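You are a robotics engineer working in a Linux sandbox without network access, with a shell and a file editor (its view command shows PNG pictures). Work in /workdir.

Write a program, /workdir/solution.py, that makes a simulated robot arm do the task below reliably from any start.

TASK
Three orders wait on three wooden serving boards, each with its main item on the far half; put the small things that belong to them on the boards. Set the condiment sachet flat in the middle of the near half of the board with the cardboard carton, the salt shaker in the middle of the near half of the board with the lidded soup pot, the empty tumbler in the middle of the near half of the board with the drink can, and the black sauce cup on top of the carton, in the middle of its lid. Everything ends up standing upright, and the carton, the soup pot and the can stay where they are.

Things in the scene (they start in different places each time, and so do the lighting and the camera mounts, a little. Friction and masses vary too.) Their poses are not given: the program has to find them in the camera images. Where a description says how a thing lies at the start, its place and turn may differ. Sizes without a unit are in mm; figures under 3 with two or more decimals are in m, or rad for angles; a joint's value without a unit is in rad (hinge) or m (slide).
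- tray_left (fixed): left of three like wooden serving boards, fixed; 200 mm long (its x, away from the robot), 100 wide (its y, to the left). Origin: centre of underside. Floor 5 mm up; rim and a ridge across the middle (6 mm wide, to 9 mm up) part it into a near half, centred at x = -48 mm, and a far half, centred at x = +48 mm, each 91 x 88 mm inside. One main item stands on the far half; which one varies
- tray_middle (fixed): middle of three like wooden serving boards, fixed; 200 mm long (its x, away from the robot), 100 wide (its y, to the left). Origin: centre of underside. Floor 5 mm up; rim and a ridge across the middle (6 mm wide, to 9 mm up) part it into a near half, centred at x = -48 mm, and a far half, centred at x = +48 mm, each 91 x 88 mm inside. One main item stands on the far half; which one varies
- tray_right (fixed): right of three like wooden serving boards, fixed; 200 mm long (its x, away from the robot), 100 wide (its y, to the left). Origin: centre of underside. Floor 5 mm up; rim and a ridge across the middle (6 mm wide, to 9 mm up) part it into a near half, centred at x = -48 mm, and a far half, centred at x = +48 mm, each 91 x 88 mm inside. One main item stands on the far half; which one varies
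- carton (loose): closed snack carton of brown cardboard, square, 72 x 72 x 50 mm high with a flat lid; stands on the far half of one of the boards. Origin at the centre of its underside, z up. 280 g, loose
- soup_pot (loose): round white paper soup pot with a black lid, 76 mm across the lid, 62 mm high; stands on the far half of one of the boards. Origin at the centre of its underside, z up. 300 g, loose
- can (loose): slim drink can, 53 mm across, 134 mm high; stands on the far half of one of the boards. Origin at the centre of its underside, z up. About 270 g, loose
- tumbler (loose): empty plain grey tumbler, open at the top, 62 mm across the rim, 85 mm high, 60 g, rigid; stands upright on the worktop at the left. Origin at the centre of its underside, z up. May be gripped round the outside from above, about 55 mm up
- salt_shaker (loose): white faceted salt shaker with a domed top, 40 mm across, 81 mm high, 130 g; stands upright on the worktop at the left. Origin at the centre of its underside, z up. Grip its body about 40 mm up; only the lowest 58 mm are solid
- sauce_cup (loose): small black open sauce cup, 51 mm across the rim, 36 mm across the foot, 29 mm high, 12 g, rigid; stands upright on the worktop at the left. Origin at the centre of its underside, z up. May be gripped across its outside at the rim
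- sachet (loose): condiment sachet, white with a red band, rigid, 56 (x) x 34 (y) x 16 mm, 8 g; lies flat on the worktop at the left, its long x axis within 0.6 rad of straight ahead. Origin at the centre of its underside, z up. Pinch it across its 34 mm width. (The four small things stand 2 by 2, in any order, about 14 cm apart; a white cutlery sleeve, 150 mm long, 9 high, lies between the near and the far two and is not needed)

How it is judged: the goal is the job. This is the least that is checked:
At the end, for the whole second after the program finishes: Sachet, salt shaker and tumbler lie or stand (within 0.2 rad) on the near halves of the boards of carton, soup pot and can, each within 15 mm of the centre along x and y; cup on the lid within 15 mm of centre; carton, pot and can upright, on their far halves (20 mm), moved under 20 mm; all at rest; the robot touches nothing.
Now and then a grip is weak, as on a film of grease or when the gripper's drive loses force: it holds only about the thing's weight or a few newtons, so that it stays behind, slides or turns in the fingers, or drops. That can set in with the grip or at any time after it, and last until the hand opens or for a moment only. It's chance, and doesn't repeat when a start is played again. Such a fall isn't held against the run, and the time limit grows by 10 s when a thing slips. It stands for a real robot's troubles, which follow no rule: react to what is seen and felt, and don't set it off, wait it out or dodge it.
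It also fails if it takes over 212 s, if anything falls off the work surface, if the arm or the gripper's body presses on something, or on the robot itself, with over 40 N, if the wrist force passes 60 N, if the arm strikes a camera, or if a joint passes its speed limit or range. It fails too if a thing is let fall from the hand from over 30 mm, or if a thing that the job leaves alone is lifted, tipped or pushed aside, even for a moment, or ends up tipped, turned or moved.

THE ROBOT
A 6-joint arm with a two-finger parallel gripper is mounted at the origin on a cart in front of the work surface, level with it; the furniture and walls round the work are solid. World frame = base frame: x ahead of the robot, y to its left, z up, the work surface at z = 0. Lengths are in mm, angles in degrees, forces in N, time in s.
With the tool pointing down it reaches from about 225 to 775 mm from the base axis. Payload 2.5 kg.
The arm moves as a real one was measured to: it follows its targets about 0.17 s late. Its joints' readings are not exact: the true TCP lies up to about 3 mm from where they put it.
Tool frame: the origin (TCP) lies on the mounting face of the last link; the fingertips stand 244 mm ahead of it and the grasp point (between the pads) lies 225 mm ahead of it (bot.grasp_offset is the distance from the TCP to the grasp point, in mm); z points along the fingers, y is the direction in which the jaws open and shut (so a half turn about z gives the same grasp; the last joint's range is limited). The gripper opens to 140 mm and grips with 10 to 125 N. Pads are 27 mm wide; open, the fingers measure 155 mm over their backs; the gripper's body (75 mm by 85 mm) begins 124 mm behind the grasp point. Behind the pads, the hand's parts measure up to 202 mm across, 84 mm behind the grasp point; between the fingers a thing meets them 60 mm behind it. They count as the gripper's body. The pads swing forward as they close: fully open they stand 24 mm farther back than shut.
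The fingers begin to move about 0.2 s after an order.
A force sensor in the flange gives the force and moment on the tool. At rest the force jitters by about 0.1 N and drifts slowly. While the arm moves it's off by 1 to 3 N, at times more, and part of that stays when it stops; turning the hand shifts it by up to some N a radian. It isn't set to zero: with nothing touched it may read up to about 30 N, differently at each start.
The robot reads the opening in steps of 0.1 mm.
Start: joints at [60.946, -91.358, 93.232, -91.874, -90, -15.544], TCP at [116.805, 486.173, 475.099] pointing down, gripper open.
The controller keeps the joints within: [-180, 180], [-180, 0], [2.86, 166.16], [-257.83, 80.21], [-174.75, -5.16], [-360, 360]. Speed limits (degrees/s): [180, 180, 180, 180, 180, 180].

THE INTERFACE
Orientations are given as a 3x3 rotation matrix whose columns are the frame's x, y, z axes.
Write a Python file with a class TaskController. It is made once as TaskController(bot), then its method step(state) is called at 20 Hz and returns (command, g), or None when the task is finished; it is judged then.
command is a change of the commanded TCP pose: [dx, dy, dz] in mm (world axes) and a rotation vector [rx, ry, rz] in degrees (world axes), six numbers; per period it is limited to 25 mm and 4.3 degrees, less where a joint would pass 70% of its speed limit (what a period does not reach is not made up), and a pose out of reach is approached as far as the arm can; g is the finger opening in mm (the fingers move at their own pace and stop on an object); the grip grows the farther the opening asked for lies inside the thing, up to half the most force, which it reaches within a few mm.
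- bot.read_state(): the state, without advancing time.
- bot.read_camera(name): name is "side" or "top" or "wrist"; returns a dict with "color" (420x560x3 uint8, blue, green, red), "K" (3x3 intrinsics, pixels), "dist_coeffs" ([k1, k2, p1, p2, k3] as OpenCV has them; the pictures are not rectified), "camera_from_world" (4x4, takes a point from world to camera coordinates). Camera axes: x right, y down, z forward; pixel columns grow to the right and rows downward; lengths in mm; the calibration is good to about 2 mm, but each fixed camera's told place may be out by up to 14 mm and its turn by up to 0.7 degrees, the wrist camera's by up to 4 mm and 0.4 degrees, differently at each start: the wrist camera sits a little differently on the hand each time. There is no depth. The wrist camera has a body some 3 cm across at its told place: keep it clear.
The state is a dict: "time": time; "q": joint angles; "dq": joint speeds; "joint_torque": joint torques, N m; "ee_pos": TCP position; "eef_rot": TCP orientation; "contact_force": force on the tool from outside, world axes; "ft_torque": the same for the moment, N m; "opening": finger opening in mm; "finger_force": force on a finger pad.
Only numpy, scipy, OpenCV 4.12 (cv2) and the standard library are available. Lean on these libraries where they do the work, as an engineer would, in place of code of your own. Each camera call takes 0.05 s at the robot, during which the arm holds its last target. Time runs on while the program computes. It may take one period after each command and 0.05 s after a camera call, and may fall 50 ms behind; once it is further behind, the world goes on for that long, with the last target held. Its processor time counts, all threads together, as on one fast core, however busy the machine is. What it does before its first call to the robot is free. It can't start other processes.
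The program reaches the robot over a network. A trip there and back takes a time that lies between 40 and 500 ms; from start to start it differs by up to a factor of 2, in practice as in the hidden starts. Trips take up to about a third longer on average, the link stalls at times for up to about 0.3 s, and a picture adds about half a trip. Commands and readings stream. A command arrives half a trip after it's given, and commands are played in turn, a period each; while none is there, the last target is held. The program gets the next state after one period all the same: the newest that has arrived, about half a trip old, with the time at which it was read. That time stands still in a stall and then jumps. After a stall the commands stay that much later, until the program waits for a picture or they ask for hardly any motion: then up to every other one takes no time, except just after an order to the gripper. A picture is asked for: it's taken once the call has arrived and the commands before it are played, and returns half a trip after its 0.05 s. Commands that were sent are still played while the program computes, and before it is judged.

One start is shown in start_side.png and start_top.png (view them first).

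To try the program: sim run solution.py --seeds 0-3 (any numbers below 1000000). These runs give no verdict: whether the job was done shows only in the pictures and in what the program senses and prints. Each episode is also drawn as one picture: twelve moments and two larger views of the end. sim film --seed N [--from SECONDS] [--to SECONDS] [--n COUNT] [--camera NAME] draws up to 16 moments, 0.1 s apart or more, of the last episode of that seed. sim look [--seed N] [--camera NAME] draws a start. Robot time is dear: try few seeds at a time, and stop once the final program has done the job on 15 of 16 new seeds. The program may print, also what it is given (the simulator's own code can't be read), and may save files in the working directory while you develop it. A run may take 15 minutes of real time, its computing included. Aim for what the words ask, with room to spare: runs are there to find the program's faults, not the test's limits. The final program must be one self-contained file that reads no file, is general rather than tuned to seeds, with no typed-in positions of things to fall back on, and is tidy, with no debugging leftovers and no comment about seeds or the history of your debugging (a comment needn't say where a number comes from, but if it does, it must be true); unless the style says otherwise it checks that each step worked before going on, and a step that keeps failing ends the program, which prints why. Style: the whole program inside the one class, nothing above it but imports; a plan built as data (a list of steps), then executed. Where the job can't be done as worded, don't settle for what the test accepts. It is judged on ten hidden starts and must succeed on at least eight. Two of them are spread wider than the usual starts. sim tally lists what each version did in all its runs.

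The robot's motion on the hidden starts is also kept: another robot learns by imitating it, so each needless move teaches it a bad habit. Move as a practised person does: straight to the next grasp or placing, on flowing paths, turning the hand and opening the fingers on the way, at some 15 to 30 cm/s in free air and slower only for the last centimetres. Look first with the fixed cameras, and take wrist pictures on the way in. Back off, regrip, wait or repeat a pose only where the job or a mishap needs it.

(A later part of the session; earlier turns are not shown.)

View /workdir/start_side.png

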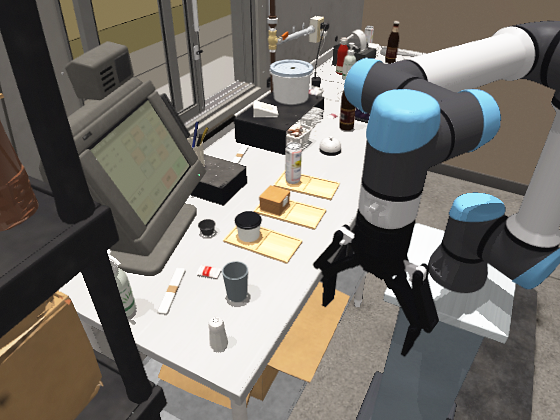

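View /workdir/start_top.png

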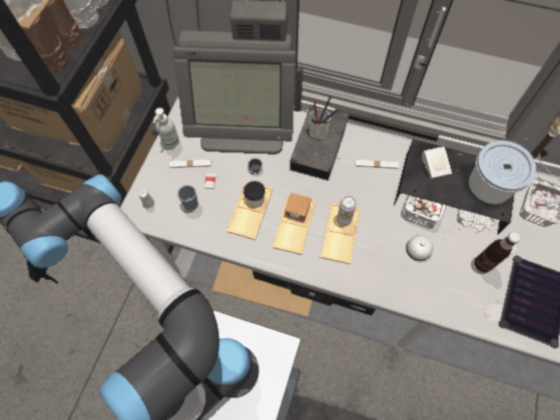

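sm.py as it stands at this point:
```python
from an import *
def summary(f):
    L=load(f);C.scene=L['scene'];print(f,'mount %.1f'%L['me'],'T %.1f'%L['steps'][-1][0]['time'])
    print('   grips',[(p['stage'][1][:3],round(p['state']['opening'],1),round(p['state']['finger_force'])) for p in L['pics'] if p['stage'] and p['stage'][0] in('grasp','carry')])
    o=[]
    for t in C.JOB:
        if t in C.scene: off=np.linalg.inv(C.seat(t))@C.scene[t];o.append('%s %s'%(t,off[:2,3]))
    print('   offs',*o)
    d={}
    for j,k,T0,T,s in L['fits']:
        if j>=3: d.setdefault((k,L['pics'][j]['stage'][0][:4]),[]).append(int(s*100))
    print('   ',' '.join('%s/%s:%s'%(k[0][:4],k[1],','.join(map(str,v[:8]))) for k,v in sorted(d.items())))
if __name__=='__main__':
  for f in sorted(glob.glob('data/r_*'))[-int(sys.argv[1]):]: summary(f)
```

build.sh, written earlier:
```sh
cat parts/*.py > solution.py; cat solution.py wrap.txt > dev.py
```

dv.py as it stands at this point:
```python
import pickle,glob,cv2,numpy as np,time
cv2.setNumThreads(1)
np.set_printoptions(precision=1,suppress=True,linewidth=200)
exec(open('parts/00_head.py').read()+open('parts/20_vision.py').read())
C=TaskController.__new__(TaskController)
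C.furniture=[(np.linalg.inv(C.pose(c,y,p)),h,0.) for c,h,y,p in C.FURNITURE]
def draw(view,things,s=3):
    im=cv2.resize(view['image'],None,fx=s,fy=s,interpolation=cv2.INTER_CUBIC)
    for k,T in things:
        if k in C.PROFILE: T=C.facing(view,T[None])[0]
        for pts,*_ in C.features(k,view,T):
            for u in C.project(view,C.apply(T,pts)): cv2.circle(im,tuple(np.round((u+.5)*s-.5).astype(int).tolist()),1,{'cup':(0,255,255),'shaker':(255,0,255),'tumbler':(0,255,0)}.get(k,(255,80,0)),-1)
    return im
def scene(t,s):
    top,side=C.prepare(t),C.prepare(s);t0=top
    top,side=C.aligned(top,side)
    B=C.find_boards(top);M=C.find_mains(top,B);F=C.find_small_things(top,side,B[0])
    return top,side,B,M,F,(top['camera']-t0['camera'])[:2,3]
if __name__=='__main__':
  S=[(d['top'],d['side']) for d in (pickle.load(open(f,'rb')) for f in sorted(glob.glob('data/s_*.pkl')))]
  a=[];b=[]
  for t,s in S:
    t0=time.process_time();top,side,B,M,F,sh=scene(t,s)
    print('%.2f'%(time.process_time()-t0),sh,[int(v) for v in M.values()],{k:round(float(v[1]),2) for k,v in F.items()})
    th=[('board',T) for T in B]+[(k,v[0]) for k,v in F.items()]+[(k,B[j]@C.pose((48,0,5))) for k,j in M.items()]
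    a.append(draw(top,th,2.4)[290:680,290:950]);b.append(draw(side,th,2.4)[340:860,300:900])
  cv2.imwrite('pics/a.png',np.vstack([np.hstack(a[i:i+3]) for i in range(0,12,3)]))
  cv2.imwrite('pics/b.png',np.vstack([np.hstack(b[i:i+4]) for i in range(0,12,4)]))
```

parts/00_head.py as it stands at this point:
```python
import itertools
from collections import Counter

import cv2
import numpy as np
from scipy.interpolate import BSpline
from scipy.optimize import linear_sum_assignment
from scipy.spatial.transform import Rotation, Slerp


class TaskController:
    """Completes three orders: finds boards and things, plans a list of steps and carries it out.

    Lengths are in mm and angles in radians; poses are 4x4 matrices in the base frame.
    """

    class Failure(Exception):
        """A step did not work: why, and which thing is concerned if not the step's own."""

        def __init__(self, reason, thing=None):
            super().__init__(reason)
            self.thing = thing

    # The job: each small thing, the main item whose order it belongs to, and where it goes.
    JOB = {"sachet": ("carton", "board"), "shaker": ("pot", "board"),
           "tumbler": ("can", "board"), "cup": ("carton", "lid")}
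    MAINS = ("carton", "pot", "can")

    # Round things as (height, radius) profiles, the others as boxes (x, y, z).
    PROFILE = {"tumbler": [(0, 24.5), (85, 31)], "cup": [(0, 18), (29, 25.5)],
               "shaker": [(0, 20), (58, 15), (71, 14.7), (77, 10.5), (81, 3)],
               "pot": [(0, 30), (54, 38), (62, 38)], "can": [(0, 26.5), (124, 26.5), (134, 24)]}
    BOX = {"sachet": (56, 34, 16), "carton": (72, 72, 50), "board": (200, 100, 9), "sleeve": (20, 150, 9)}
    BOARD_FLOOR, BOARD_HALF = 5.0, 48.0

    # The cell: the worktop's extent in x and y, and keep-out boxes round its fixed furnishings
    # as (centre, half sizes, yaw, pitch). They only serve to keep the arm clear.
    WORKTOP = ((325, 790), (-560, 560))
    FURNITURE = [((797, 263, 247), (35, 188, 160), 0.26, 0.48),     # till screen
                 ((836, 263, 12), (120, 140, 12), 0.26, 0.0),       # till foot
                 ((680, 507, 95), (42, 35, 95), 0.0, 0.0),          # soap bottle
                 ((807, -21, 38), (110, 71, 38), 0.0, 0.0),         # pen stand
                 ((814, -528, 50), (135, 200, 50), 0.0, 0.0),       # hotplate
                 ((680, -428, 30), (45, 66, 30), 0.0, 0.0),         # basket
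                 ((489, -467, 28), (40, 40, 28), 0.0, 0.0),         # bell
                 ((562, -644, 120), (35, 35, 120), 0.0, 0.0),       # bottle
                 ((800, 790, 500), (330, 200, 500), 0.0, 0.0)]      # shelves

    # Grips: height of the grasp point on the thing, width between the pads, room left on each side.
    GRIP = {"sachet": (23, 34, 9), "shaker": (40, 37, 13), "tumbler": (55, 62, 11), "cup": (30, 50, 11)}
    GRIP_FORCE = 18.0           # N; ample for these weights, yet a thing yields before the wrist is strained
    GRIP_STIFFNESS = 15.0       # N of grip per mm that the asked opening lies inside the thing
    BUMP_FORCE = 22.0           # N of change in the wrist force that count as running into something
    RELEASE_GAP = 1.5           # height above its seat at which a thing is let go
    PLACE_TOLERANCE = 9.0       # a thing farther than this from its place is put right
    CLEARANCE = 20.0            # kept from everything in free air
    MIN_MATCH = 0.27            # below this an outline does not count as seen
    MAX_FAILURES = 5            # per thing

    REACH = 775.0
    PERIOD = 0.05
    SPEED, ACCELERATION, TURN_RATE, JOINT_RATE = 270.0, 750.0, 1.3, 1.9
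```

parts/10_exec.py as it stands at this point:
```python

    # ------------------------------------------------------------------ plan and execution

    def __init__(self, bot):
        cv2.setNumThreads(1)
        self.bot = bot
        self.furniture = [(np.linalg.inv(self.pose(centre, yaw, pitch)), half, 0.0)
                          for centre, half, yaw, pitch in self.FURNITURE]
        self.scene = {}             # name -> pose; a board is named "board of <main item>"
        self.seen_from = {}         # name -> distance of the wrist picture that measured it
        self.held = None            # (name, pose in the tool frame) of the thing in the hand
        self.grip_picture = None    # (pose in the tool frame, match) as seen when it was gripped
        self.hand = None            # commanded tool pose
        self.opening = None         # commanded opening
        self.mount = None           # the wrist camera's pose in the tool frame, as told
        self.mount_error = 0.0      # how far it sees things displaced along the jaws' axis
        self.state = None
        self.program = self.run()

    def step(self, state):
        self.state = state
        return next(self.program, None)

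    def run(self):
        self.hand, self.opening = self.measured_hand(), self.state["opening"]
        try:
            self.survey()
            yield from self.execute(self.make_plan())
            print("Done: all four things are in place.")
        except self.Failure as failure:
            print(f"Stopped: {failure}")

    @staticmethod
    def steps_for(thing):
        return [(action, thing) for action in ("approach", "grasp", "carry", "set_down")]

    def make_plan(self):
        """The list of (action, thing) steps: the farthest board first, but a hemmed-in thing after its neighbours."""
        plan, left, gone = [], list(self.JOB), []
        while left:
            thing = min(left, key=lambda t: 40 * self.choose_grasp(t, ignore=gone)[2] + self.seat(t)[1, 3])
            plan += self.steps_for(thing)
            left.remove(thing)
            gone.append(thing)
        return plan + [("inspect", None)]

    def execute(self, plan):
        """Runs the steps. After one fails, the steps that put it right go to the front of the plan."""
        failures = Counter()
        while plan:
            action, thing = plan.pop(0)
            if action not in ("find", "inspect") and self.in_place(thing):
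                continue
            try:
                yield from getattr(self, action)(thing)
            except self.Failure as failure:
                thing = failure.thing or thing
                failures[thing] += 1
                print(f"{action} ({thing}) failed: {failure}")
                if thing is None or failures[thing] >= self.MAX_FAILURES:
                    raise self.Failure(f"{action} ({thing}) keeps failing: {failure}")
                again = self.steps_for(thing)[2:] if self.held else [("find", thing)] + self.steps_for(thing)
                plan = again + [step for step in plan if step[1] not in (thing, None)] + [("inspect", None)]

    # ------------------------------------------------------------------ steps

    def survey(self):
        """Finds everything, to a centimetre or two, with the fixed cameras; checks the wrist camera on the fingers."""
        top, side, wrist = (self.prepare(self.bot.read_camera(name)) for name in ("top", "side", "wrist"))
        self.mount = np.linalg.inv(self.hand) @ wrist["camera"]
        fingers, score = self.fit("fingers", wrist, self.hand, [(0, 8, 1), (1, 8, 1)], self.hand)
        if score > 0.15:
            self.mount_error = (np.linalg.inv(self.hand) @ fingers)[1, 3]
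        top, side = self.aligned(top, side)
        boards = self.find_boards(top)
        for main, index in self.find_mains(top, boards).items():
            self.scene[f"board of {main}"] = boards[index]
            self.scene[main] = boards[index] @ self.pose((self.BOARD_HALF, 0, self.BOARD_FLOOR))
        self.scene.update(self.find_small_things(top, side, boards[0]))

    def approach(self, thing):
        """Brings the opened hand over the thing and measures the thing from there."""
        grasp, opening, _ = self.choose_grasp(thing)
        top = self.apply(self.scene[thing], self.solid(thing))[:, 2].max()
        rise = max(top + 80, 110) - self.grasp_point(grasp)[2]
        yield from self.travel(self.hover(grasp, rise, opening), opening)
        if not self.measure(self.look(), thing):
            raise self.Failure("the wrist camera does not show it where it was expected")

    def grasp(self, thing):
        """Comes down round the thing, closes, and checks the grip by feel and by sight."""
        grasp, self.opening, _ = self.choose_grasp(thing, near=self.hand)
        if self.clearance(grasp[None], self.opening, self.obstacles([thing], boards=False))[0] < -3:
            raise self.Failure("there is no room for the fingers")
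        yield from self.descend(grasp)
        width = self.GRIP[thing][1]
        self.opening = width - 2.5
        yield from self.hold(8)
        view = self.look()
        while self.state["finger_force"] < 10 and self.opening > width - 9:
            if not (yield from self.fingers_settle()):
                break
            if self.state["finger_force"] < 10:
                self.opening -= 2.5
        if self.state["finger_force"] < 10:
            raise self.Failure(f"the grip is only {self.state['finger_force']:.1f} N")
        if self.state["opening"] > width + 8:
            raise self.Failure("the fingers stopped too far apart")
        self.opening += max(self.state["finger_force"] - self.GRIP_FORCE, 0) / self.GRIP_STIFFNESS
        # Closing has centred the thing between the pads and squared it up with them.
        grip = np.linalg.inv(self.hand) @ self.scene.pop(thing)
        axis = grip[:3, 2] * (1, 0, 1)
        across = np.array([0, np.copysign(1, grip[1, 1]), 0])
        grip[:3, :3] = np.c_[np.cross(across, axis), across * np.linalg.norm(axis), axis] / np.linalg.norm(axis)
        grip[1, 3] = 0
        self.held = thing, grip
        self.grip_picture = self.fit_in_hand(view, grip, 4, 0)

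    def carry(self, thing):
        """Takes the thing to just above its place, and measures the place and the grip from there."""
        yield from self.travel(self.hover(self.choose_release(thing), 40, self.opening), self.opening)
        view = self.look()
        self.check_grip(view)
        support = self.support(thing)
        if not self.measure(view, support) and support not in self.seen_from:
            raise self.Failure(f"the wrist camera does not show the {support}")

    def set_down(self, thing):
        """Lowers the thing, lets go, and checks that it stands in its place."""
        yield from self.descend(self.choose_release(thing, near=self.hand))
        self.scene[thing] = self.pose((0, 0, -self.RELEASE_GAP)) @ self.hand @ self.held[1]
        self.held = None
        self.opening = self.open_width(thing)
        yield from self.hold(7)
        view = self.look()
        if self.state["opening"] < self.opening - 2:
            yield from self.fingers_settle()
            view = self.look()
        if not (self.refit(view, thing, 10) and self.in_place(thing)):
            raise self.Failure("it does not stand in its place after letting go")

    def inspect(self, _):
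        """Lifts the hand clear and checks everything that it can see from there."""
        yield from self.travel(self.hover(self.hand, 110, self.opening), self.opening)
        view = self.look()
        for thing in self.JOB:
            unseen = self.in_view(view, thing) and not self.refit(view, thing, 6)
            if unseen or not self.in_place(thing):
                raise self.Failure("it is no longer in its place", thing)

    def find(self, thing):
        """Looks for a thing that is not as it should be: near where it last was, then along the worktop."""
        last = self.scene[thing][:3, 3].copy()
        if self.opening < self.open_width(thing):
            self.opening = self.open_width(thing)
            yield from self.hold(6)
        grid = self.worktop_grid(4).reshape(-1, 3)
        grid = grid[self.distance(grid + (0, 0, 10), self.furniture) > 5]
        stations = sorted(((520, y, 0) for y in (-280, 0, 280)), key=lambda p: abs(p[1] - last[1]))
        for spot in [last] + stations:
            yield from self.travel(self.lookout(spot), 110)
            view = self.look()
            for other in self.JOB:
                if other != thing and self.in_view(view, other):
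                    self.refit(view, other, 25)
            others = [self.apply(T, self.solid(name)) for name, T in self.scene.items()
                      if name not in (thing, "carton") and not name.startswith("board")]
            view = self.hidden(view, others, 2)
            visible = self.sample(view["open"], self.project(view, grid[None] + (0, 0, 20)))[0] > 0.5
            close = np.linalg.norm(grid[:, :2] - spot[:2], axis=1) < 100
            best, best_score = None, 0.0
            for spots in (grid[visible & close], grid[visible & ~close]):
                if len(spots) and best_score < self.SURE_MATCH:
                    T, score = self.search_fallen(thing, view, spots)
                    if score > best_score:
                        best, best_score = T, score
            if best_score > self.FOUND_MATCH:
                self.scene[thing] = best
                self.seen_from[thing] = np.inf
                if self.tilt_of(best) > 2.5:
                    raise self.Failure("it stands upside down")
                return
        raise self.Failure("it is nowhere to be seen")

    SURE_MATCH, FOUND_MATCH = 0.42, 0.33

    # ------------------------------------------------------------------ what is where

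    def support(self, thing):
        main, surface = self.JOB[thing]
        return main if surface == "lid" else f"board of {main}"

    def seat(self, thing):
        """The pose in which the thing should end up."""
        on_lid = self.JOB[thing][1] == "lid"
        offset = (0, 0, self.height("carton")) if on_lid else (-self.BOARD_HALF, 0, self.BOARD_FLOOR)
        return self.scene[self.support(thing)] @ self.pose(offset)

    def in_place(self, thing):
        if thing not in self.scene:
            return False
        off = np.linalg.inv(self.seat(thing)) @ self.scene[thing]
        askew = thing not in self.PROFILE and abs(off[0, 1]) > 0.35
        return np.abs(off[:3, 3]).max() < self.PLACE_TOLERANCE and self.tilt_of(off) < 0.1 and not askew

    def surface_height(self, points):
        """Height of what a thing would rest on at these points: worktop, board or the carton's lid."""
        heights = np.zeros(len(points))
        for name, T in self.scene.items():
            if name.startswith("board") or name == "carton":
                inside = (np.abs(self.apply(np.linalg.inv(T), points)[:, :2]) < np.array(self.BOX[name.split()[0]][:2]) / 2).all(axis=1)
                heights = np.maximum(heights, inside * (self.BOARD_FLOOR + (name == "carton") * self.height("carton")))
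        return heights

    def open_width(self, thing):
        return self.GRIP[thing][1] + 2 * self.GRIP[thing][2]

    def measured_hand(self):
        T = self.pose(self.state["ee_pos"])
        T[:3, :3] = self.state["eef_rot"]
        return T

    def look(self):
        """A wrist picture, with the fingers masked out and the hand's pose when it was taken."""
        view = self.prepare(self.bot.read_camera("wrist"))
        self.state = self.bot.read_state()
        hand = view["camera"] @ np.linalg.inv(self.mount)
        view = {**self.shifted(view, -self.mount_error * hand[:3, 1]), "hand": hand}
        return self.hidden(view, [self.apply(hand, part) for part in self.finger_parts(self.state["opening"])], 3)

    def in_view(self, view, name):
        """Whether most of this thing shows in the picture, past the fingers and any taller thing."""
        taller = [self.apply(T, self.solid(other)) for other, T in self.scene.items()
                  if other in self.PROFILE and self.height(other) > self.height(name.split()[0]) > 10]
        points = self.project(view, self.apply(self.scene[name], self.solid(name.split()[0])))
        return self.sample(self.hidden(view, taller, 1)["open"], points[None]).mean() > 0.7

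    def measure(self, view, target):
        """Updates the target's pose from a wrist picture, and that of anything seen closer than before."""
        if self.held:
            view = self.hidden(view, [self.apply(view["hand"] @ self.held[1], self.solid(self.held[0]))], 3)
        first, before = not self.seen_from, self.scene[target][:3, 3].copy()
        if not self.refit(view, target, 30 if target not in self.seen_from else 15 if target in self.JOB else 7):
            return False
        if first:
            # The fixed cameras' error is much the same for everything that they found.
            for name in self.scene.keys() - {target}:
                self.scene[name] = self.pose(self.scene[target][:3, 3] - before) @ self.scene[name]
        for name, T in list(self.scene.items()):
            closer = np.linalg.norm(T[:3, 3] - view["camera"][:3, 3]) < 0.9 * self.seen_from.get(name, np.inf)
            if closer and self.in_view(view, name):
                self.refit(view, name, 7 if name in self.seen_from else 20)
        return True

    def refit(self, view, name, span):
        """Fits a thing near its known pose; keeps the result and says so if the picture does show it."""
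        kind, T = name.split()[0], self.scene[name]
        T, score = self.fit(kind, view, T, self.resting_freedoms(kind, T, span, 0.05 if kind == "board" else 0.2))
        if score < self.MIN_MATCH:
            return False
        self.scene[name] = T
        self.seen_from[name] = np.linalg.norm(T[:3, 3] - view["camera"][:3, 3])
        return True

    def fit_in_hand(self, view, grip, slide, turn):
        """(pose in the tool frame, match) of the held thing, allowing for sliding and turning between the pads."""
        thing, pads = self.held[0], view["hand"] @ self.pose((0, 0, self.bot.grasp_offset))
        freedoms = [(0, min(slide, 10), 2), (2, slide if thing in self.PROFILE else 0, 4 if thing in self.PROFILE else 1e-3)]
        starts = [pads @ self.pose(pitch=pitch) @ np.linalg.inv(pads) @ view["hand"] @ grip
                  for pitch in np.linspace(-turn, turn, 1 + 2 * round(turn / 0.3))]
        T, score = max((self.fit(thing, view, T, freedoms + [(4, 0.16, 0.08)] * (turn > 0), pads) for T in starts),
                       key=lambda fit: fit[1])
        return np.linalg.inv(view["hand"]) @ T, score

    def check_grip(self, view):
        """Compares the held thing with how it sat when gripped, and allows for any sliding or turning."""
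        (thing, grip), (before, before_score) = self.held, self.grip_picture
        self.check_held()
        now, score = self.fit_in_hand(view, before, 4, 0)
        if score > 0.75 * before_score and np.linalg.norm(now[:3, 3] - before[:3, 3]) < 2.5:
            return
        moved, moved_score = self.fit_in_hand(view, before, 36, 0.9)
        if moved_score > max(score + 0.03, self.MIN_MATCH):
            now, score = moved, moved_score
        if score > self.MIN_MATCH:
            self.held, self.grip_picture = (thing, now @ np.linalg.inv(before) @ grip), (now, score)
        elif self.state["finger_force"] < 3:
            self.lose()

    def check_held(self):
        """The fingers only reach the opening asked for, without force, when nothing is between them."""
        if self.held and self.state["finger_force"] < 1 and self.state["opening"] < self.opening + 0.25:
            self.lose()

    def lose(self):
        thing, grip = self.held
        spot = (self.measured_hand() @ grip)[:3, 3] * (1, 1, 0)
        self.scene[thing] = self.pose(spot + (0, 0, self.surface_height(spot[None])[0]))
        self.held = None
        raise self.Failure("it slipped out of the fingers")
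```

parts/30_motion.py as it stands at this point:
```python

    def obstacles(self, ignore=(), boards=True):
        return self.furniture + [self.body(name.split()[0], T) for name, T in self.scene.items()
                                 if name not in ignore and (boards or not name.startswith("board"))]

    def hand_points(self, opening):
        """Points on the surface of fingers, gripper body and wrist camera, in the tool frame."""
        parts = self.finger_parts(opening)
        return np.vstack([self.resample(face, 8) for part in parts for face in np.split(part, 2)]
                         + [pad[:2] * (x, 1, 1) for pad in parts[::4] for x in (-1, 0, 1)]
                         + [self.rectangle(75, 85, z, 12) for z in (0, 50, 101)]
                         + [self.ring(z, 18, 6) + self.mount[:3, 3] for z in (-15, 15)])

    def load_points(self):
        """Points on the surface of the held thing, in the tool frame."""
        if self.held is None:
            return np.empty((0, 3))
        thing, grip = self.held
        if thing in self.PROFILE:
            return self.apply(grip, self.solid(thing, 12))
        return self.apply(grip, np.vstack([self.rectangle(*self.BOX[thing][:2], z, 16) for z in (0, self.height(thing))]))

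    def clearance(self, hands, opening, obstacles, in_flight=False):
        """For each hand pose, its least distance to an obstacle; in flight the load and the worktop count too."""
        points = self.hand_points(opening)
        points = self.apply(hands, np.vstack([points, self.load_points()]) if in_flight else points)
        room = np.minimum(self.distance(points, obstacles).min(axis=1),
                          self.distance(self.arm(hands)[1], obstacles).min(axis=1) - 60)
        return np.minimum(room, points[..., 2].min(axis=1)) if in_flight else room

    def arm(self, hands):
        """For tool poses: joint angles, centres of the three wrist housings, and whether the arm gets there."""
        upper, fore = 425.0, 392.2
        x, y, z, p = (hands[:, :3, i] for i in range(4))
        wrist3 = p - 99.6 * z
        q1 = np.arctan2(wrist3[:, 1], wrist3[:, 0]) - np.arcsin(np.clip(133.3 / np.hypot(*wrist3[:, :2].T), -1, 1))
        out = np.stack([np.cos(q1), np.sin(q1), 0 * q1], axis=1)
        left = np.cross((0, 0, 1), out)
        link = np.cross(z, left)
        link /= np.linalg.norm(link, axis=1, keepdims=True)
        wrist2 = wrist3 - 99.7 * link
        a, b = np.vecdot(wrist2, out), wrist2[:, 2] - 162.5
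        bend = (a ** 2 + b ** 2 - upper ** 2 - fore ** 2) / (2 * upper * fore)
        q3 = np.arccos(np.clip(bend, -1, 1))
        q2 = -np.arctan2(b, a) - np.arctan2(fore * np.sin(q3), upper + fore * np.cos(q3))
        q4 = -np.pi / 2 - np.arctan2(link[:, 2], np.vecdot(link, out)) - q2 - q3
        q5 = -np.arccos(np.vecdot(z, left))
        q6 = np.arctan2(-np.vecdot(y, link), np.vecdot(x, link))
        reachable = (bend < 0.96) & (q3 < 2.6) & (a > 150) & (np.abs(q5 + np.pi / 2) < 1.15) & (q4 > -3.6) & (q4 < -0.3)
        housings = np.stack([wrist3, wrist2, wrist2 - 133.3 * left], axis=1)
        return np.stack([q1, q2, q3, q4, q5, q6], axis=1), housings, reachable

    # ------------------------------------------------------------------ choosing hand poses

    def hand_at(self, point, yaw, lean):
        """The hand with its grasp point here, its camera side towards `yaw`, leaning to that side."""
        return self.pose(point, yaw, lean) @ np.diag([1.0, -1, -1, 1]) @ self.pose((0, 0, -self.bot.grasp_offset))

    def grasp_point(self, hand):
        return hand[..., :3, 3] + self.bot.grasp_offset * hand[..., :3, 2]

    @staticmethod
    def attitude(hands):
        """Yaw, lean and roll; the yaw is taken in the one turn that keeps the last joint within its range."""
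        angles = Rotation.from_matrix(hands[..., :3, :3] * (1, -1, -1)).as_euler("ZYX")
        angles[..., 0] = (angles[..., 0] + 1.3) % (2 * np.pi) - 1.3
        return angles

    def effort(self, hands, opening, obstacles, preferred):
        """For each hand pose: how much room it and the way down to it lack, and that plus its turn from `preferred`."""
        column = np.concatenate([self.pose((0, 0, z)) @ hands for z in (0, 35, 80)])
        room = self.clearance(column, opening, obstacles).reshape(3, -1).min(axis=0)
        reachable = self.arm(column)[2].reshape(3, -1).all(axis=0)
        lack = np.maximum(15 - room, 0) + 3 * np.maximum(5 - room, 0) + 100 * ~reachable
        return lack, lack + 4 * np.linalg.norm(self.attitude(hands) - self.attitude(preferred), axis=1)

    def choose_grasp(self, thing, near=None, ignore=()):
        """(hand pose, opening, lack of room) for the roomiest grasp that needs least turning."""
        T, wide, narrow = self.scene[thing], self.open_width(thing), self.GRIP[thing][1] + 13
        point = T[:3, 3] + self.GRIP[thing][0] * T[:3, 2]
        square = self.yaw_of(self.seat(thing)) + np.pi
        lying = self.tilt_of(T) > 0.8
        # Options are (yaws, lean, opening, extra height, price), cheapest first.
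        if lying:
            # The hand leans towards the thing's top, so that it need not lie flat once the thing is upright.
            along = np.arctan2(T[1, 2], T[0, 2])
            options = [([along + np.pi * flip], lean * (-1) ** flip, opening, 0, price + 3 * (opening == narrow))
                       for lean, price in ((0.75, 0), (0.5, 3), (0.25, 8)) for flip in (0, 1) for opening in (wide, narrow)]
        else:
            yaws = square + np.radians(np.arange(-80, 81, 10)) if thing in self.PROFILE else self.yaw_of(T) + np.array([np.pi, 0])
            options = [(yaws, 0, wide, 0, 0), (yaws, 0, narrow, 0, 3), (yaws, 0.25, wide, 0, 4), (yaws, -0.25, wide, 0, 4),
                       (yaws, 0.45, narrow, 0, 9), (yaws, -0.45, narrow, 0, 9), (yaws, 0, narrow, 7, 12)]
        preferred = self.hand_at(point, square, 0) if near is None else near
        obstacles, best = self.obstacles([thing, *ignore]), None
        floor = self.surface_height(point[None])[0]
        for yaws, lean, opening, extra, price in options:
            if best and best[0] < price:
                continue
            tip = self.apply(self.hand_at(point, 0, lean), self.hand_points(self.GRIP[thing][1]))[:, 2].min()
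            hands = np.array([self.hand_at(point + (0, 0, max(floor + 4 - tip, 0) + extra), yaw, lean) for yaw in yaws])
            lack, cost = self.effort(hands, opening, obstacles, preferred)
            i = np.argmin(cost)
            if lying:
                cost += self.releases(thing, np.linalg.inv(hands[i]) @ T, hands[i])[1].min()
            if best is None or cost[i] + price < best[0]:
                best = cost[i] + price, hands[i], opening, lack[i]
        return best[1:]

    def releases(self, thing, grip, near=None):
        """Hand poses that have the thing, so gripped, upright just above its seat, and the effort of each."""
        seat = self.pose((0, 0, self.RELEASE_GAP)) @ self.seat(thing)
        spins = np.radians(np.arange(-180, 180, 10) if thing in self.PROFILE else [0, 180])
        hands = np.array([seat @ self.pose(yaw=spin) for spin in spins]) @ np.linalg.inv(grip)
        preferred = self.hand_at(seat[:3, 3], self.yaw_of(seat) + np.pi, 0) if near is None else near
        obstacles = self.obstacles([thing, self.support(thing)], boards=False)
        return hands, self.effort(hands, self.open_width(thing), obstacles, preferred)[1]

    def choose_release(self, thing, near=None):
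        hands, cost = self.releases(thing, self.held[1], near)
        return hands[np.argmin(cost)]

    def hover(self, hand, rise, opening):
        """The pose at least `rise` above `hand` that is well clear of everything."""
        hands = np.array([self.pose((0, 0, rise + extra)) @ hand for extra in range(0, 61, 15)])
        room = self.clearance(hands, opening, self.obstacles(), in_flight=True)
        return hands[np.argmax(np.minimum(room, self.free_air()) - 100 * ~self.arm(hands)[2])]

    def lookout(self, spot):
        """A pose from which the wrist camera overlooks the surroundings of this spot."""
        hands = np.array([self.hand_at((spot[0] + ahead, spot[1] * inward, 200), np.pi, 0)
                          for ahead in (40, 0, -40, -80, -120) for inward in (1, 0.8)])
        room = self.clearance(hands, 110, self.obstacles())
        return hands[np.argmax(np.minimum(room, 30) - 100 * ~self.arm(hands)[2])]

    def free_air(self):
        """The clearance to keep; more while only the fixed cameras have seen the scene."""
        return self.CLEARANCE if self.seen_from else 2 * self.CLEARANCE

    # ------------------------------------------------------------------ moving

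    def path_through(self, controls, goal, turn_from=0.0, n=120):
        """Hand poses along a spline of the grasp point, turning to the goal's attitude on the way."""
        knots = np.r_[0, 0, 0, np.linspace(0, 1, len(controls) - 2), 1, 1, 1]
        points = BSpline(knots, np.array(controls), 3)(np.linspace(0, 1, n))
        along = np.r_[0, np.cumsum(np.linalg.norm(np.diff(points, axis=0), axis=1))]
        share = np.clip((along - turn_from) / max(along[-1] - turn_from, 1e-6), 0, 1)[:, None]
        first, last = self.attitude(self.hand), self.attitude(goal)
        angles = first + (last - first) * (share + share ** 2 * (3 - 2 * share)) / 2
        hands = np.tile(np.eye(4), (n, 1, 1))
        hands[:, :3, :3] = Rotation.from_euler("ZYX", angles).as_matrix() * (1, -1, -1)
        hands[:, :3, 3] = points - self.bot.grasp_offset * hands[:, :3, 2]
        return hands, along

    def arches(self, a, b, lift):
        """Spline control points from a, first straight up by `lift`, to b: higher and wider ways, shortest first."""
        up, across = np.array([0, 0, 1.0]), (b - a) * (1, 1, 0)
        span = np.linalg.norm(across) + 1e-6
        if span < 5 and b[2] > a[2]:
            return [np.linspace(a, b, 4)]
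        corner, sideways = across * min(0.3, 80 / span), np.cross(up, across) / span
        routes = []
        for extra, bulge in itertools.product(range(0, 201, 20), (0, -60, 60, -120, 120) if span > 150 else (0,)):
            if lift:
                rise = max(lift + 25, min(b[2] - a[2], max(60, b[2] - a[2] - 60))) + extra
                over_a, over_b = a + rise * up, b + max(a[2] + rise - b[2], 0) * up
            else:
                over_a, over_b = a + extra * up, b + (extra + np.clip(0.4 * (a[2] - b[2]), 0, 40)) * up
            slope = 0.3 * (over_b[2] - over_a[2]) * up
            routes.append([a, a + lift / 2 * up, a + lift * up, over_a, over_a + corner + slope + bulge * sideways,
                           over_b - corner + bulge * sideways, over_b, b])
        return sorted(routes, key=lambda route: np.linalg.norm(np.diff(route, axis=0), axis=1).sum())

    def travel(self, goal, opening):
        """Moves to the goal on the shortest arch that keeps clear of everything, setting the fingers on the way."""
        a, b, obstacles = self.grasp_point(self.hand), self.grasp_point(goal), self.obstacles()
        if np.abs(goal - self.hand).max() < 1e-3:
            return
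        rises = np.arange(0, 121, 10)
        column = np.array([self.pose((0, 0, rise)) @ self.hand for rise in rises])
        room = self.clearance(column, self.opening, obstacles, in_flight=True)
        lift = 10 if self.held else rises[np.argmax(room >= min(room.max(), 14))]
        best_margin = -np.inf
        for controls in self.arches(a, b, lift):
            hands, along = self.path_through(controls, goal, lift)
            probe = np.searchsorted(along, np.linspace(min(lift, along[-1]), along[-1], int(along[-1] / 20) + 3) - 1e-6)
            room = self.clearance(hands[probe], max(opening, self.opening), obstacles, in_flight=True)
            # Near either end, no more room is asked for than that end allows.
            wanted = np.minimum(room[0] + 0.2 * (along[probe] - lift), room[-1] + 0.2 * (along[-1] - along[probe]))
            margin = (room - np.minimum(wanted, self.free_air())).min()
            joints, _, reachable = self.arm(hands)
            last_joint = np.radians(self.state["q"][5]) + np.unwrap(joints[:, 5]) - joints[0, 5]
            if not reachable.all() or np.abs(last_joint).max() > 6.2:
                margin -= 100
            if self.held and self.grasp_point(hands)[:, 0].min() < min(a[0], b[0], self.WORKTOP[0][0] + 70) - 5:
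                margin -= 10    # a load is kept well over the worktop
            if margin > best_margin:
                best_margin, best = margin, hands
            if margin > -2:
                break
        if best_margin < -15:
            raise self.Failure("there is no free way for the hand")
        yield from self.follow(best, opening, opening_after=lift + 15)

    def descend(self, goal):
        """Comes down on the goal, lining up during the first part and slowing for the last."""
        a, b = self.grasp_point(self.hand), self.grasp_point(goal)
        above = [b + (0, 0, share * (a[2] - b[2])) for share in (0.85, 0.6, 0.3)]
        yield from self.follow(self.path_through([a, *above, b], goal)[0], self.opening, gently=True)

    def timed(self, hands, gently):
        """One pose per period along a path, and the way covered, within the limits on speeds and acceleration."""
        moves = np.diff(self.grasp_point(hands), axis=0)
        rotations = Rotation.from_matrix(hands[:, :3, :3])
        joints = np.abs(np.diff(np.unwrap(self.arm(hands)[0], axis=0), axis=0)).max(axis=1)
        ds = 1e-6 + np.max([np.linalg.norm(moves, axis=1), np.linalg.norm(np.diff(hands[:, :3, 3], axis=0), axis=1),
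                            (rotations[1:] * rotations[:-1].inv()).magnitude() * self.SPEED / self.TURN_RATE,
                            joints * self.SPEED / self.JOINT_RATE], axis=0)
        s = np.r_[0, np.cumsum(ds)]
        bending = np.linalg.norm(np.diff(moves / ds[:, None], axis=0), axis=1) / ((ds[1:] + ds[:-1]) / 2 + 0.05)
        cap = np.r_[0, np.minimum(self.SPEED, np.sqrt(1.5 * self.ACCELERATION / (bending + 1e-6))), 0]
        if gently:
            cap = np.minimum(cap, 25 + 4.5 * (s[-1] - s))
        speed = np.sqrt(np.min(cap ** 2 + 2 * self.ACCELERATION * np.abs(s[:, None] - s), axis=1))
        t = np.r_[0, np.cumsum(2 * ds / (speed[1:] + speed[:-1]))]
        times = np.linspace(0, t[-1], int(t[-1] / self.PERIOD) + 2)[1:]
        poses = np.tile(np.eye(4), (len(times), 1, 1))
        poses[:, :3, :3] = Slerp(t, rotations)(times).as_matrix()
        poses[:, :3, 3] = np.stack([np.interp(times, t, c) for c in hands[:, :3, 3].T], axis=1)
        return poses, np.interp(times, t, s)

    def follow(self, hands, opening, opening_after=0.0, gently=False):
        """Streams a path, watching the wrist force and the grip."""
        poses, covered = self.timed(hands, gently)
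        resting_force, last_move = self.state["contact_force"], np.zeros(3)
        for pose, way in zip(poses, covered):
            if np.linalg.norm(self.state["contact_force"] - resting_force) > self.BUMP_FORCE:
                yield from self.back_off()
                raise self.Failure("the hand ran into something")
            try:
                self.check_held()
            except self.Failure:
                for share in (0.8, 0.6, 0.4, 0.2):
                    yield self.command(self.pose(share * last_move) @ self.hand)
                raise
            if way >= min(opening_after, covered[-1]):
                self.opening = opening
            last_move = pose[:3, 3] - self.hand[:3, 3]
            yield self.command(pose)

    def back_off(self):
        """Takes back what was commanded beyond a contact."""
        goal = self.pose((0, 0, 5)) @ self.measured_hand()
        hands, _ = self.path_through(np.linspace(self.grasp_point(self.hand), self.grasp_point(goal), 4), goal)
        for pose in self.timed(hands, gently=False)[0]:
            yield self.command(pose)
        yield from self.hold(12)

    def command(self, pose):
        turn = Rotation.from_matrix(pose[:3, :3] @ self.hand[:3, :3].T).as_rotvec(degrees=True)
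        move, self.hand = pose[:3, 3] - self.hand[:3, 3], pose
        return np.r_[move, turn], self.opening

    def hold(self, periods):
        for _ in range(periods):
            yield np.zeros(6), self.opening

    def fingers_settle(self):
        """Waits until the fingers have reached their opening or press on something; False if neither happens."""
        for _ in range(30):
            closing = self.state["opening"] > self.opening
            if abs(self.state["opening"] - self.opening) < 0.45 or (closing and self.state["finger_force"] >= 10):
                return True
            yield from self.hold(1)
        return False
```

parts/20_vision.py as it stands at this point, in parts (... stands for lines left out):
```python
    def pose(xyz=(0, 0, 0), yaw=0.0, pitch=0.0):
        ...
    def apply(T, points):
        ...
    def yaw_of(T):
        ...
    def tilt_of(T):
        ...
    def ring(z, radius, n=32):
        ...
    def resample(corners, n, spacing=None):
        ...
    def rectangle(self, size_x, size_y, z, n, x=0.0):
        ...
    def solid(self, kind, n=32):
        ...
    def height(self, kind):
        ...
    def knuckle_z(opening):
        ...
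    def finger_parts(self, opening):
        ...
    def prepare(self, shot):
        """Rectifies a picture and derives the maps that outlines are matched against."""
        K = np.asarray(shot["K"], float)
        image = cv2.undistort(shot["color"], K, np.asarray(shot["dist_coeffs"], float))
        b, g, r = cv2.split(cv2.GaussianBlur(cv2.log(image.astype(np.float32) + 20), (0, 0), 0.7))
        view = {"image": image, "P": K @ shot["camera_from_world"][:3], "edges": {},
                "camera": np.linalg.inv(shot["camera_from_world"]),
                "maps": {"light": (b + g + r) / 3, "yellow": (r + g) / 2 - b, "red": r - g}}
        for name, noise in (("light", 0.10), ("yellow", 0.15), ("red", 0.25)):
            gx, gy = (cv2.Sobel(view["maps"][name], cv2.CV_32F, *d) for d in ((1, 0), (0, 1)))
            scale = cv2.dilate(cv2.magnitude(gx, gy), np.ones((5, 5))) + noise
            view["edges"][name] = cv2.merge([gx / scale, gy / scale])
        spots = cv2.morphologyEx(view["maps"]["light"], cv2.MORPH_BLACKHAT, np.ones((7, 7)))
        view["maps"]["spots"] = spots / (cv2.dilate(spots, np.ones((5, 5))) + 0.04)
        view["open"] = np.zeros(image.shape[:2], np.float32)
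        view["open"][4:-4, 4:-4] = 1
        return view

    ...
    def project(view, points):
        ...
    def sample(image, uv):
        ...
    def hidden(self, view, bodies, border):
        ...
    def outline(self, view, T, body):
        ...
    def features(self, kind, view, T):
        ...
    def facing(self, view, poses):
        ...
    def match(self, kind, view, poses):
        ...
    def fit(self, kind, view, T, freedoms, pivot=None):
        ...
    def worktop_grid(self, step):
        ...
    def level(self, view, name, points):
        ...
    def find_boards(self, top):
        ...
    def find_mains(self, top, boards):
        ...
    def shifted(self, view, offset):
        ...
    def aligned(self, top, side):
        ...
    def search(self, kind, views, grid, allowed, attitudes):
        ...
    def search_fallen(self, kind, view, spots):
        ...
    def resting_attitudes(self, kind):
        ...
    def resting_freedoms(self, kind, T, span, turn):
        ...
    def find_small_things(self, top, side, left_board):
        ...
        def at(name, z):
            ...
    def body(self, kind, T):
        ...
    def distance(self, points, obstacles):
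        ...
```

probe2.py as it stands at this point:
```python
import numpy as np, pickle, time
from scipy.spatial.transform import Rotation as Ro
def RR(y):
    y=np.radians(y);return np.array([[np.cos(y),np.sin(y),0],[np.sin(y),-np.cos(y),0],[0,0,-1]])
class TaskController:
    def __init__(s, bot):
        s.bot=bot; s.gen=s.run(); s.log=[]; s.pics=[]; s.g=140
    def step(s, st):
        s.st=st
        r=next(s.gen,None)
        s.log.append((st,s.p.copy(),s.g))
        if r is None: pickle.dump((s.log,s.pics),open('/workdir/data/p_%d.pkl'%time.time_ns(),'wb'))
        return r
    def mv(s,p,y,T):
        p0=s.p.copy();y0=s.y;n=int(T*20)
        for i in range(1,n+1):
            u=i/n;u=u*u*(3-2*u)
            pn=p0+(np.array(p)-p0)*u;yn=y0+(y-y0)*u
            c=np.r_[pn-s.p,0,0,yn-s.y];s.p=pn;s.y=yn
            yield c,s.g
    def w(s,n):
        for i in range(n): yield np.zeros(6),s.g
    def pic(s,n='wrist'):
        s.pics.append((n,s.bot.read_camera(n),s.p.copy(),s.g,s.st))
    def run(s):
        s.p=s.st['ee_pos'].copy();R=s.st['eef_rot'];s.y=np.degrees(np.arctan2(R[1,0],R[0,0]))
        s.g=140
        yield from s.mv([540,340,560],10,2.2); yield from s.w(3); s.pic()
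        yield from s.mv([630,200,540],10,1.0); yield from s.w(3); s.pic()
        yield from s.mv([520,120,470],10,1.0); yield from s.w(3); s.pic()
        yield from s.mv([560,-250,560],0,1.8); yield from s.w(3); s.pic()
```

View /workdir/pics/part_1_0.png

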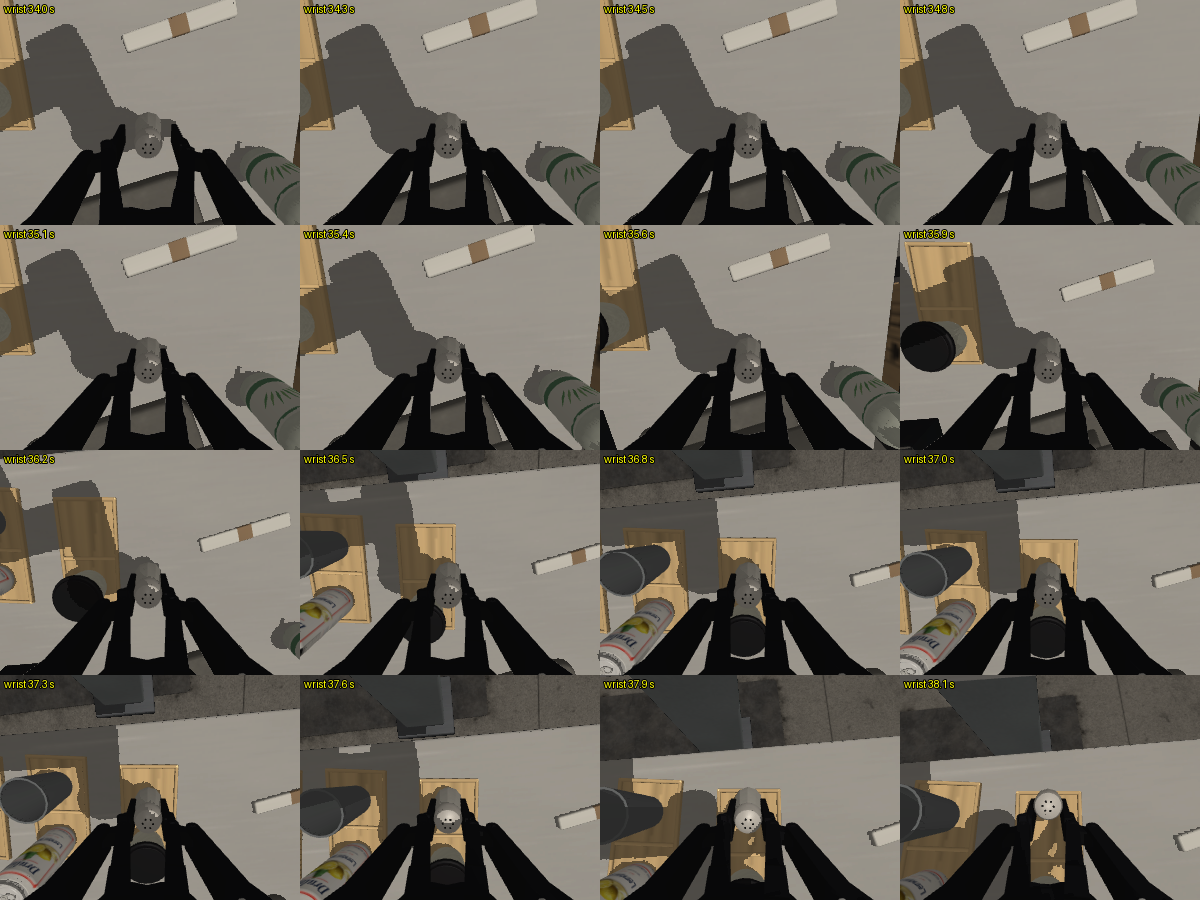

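```bash
cd /workdir; cat > ed.py <<'E'
def edit(f,*pairs):
    f='/workdir/'+f;s=open(f).read()
    for a,b in pairs:
        if isinstance(a,tuple):
            i=s.index(a[0]);j=s.index(a[1],i+1) if a[1] else len(s);s=s[:i]+b+s[j:]
        else:
            assert a in s,a;s=s.replace(a,b)
    open(f,'w').write(s)
E
python3 - <<'E'
from ed import edit
edit('parts/00_head.py',(('    # Grips:','    BUMP_FORCE'),'''    # Grips: heights on the thing of the grasp point and of where the pads bear; the opening that
    # goes round it; the opening asked for to hold it.
    Grip = namedtuple("Grip", "height contact wide shut")
    GRIP = {"sachet": Grip(23, 10, 52, 31.5), "shaker": Grip(40, 22, 62, 31),
            "tumbler": Grip(55, 85, 84, 58.5), "cup": Grip(30, 29, 72, 46)}
    LIGHT_GRIP = 16.0           # N, for setting down: a thing then yields before the wrist is strained
    GRIP_STIFFNESS = 15.0       # at most this many N of grip per mm that the asked opening lies inside a thing
    TOUCH_FORCE = 4.0           # N of change in the wrist force that count as having set a thing down
'''),('import Counter','import Counter, namedtuple'),
('''    MIN_MATCH = 0.27            # below this an outline does not count as seen
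''','''    MIN_MATCH = 0.27            # an outline counts as seen where it was expected
    FOUND_MATCH = 0.33          # ... as found in a wide search
    SURE_MATCH = 0.42           # ... as so certain that the search can end
'''))
edit('parts/10_exec.py',
('    SURE_MATCH, FOUND_MATCH = 0.42, 0.33\n\n',''),
('''        self.hand = None    ''','''        self.height_doubt = 0.0     # by how much the held thing's underside may be lower than believed
        self.failures = Counter()
        self.hand = None    '''),
('        failures = Counter()\n        while','        while'),(' failures[thing]',' self.failures[thing]'),
(('    def grasp(self','        # Closing has centred'),'''    def grasp(self, thing):
        """Comes down round the thing, closes, and checks the grip by feel and by sight."""
        grasp, self.opening, _ = self.choose_grasp(thing, near=self.hand)
        if self.clearance(grasp[None], self.opening, self.obstacles([thing], boards=False))[0] < -3:
            raise self.Failure("there is no room for the fingers")
        yield from self.descend(grasp)
        self.opening = self.GRIP[thing].shut
        yield from self.hold(8)
        view = self.look()
        if self.state["finger_force"] < 12:
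            self.opening -= 3
            yield from self.hold(8)
            view = self.look()
        if self.state["finger_force"] < 10:
            raise self.Failure(f"the grip is only {self.state['finger_force']:.1f} N")
        if self.state["opening"] > self.GRIP[thing].shut + 12:
            raise self.Failure("the fingers stopped too far apart")
        self.height_doubt = 8.0 if self.tilt_of(self.scene[thing]) > 0.8 or self.failures[thing] else 0.0
'''),
("self.grip_picture = self.fit_in_hand(view, grip, 4, 0)","""seen, score = self.fit(thing, view, view["hand"] @ grip, [(0, 6, 1.5), (1, 3, 1.5)], view["hand"])
        self.grip_picture = np.linalg.inv(view["hand"]) @ seen, score"""),
("        yield from self.travel(self.hover(self.choose_release(thing), 40, self.opening), self.opening)","""        rise = 40 + self.height_doubt
        yield from self.travel(self.hover(self.choose_release(thing), rise, self.opening), self.opening)"""),
('''        support = self.support(thing)
        if not self.measure(view, support) and support not in self.seen_from:
            raise self.Failure(f"the wrist camera does not show the {support}")
''','''        board = f"board of {self.JOB[thing][0]}"
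        if not self.measure(view, board) and board not in self.seen_from:
            raise self.Failure(f"the wrist camera does not show the {board}")
        if self.support(thing) == "carton":
            self.measure(view, "carton")
'''),
('''        yield from self.descend(self.choose_release(thing, near=self.hand))
        self.scene[thing] = self.pose((0, 0, -self.RELEASE_GAP)) @ self.hand @ self.held[1]
''','''        release = self.choose_release(thing, near=self.hand)
        self.opening += max(self.state["finger_force"] - self.LIGHT_GRIP, 0) / self.GRIP_STIFFNESS
        yield from self.descend(self.pose((0, 0, self.height_doubt)) @ release)
        if self.height_doubt:
            yield from self.feel_down(self.height_doubt + 10)
        self.scene[thing] = self.hand @ self.held[1]
        self.scene[thing][2, 3] = self.seat(thing)[2, 3]
'''),
('''        if self.state["opening"] < self.opening - 2:
            yield from self.fingers_settle()
            view = self.look()
''','''        if self.state["opening"] < self.opening - 4:
            yield from self.hold(10)
            view = self.look()
'''),
('self.open_width(thing)','self.GRIP[thing].wide'),
(('    def open_width','    def measured_hand'),''),
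('''        if not self.refit(view, target, 30 if target not in self.seen_from else 15 if target in self.JOB else 7):''','''        span = 10 if target == "carton" else 30 if target not in self.seen_from else 15 if target in self.JOB else 7
        if not self.refit(view, target, span):'''),
('''        if score < self.MIN_MATCH:
            return False
''','''        if score < self.MIN_MATCH * (0.65 if kind == "carton" else 1):    # brown on wood makes a faint outline
            return False
        if kind == "board" and name.split()[-1] not in self.seen_from:
            self.scene[name.split()[-1]] = T @ self.pose((self.BOARD_HALF, 0, self.BOARD_FLOOR))
'''),
('''            for name in self.scene.keys() - {target}:''','''            for name in self.scene.keys() - self.seen_from.keys():'''),
(('    def fit_in_hand','    def check_held'),'''    def check_grip(self, view):
        """Compares the held thing with how it sat when gripped, and allows for any sliding or turning."""
        self.check_held()
        (thing, grip), (before, before_score), hand = self.held, self.grip_picture, view["hand"]
        _, same_score = self.fit(thing, view, hand @ before, [(0, 0, 0.5), (1, 0, 0.5)], hand)
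        if same_score > 0.7 * before_score:
            return
        # It can turn about where the pads bear on it, and slide down until that point leaves the tips.
        contact = self.pose(self.apply(before, np.array([[0, 0, self.GRIP[thing].contact]]))[0])
        slide = (self.knuckle_z(self.opening) + 79 - contact[2, 3] + 30 * (thing == "shaker")) / 2
        fits = [self.fit(thing, view, hand @ self.pose((0, 0, slide)) @ contact @ self.pose(pitch=turn) @ np.linalg.inv(contact) @ before,
                         [(0, 4, 2), (2, slide, 3), (4, 0.12, 0.06)], hand @ self.pose((0, 0, slide)) @ contact)
                for turn in np.arange(-0.9, 1, 0.3)]
        now, score = max(fits, key=lambda fit: fit[1])
        if score > max(same_score + 0.12, self.FOUND_MATCH):
            now = np.linalg.inv(hand) @ now
            self.held, self.grip_picture = (thing, now @ np.linalg.inv(before) @ grip), (now, score)
            self.height_doubt = 10.0
            print(f"the {thing} has moved in the fingers")
        elif same_score < 0.5 * before_score:
            if self.state["finger_force"] < 3:
                self.lose()
            self.height_doubt = 35.0

'''))
edit('parts/30_motion.py',
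("T, wide, narrow = self.scene[thing], self.open_width(thing), self.GRIP[thing][1] + 13","T, wide, narrow = self.scene[thing], self.GRIP[thing].wide, self.GRIP[thing].wide - 7"),
("self.GRIP[thing][0]","self.GRIP[thing].height"),("self.GRIP[thing][1]","self.GRIP[thing].shut"),('self.open_width(thing)','self.GRIP[thing].wide'),
(('\n    def fingers_settle',None),''),
('''    def timed(self''','''    def feel_down(self, depth):
        """Lowers the held thing until it touches, never commanding far beyond where the arm is known to be."""
        yield from self.hold(6)
        lowest, forces = self.hand[2, 3] - depth, []
        for _ in range(250):
            self.check_held()
            forces.append(self.state["contact_force"][2])
            if np.mean(forces[-2:]) - np.median(forces) > self.TOUCH_FORCE:
                yield self.command(self.pose((0, 0, max(self.state["ee_pos"][2] - self.hand[2, 3], 0))) @ self.hand)
                return
            if self.state["ee_pos"][2] < lowest + 0.5:
                return
            z = np.clip(max(self.state["ee_pos"][2] - 3.5, lowest), self.hand[2, 3] - 0.5, self.hand[2, 3])
            yield self.command(self.pose((0, 0, z - self.hand[2, 3])) @ self.hand)

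    def timed(self'''))
edit('parts/20_vision.py',('("red", 0.25)','("red", 0.2)'))
edit('wrap.txt',("        if r is None:\n","""        if r is not None and not getattr(s,'dumped',0) and np.linalg.norm(st['contact_force']-s.log['steps'][max(0,len(s.log['steps'])-12)][0]['contact_force'])>22:
            s.dumped=1; s.log.update(scene=s.scene,mount=s.mount,me=s.mount_error); f='/workdir/data/bump_%d.pkl'%(time.time_ns()//1000%10**11); pickle.dump(s.log,open(f,'wb')); print(f,st['time'])
        if r is None:
"""))
E
sh build.sh; sim run dev.py --seeds 0-3; python3 sm.py 4
```

```text
seed 0: ran (40.38 s, 0.68 s of it while the program computed)
  peaks (forces smoothed over 0.04 s; joint_speed as a share of its limit): {'wrist_N': 6.04, 'joint_speed': 0.48}
  printed:
    Done: all four things are in place.
    /workdir/data/r_18178239951.pkl
seed 1: ran (41.63 s, 0.52 s of it while the program computed)
  peaks (forces smoothed over 0.04 s; joint_speed as a share of its limit): {'wrist_N': 7.05, 'joint_speed': 0.52}
  printed:
    Done: all four things are in place.
    /workdir/data/r_18177351786.pkl
seed 2: ran (51.71 s, 0.87 s of it while the program computed)
  peaks (forces smoothed over 0.04 s; joint_speed as a share of its limit): {'wrist_N': 56.79, 'joint_speed': 0.53}
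  printed:
    grasp (sachet) failed: the grip is only 5.0 N
    /workdir/data/bump_18170846409.pkl 38.1333
    Done: all four things are in place.
    /workdir/data/r_18188942636.pkl
seed 3: ran (38.77 s, 0.62 s of it while the program computed)
  peaks (forces smoothed over 0.04 s; joint_speed as a share of its limit): {'wrist_N': 13.75, 'joint_speed': 0.58}
  printed:
    Done: all four things are in place.
    /workdir/data/r_18173586727.pkl
seed 0 drawn, picture: /workdir/pics/film_26_0.png
seed 1 drawn, picture: /workdir/pics/film_26_1.png
seed 2 drawn, picture: /workdir/pics/film_26_2.png
seed 3 drawn, picture: /workdir/pics/film_26_3.png
4 run
data/r_18173586727.pkl mount -0.4 T 36.1
   grips [('sha', 32.8, 46), ('sha', 32.7, 45), ('tum', 59.8, 35), ('tum', 59.8, 35), ('cup', 47.2, 33), ('cup', 47.2, 32), ('sac', 32.4, 26), ('sac', 32.4, 26)]
   offs sachet [ 1.6 -0.6] shaker [-0.  -0.4] tumbler [-1.2 -1.7] cup [ 1.8 -2. ]
    boar/appr:67 boar/carr:49,53,62,64,20 cart/carr:26,28 cup/appr:85 cup/carr:82 cup/gras:83 cup/insp:55 cup/set_:78 sach/appr:56,65 sach/carr:53 sach/gras:53 sach/insp:63 sach/set_:54 shak/appr:43 shak/carr:31 shak/gras:36 shak/set_:42 slee/appr:34,34 tumb/appr:57,49 tumb/carr:51 tumb/gras:51 tumb/insp:67 tumb/set_:48
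data/r_18177351786.pkl mount -3.1 T 39.2
   grips [('sha', 32.8, 47), ('sha', 32.8, 46), ('sac', 32.4, 26), ('sac', 32.4, 26), ('cup', 47.2, 33), ('cup', 47.2, 33), ('tum', 60.5, 54), ('tum', 60.3, 54)]
   offs sachet [-1.1  1.1] shaker [-0.4  0. ] tumbler [-0.4  0.2] cup [-0.  -0.4]
    boar/carr:54,51,55,50,73,60 can/carr:32 cart/carr:45,40 cup/appr:79,81,79 cup/carr:77 cup/gras:81 cup/set_:79 pot/carr:52 sach/appr:65,62 sach/carr:58 sach/gras:56 sach/insp:63 sach/set_:55 shak/appr:39 shak/carr:38 shak/gras:39 shak/set_:39 slee/appr:36 tumb/appr:67,66,55 tumb/carr:57 tumb/gras:58 tumb/insp:49 tumb/set_:58
data/r_18178239951.pkl mount 0.6 T 37.7
   grips [('cup', 47.0, 28), ('cup', 47.0, 28), ('sac', 32.5, 26), ('sac', 32.4, 26), ('tum', 59.6, 28), ('tum', 59.6, 28), ('sha', 32.5, 41), ('sha', 32.5, 40)]
   offs sachet [ 0.4 -0.5] shaker [-0.1 -0.8] tumbler [-1.  -0.7] cup [-0.1 -0.4]
    boar/appr:57 boar/carr:76,59,50,59,56 can/carr:35 cart/carr:28 cup/appr:71 cup/carr:63 cup/gras:69 cup/set_:71 pot/appr:51 sach/appr:72,63 sach/carr:53 sach/gras:52 sach/set_:54 shak/appr:45,46 shak/carr:30,11,17,17,31,16,14,19 shak/gras:48 shak/insp:47 shak/set_:40 slee/appr:36 tumb/appr:59 tumb/carr:55 tumb/gras:57 tumb/insp:68 tumb/set_:57
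data/r_18188942636.pkl mount 0.0 T 48.5
   grips [('sha', 32.5, 40), ('sha', 32.4, 40), ('cup', 47.0, 27), ('cup', 47.0, 27), ('sac', 33.7, 6), ('sac', 33.7, 5), ('sac', 32.4, 26), ('sac', 32.4, 26), ('tum', 60.1, 45), ('tum', 60.1, 45)]
   offs sachet [-1.3  3. ] shaker [0.7 0.1] tumbler [-0.2 -0. ] cup [-0.4  0.3]
    boar/appr:53 boar/carr:49,53,75,58,53,62 can/carr:44 cart/appr:37 cart/carr:38,26 cup/appr:57,68 cup/carr:59 cup/gras:64 cup/set_:55 pot/carr:50 sach/appr:62,65,65 sach/carr:55 sach/find:68,64,68,64,66,62,37,22 sach/gras:58 sach/insp:62 sach/set_:53 shak/appr:50 shak/carr:42 shak/gras:51 shak/set_:47 slee/appr:45 tumb/appr:56 tumb/carr:59 tumb/find:60 tumb/gras:62 tumb/insp:59 tumb/set_:56
```

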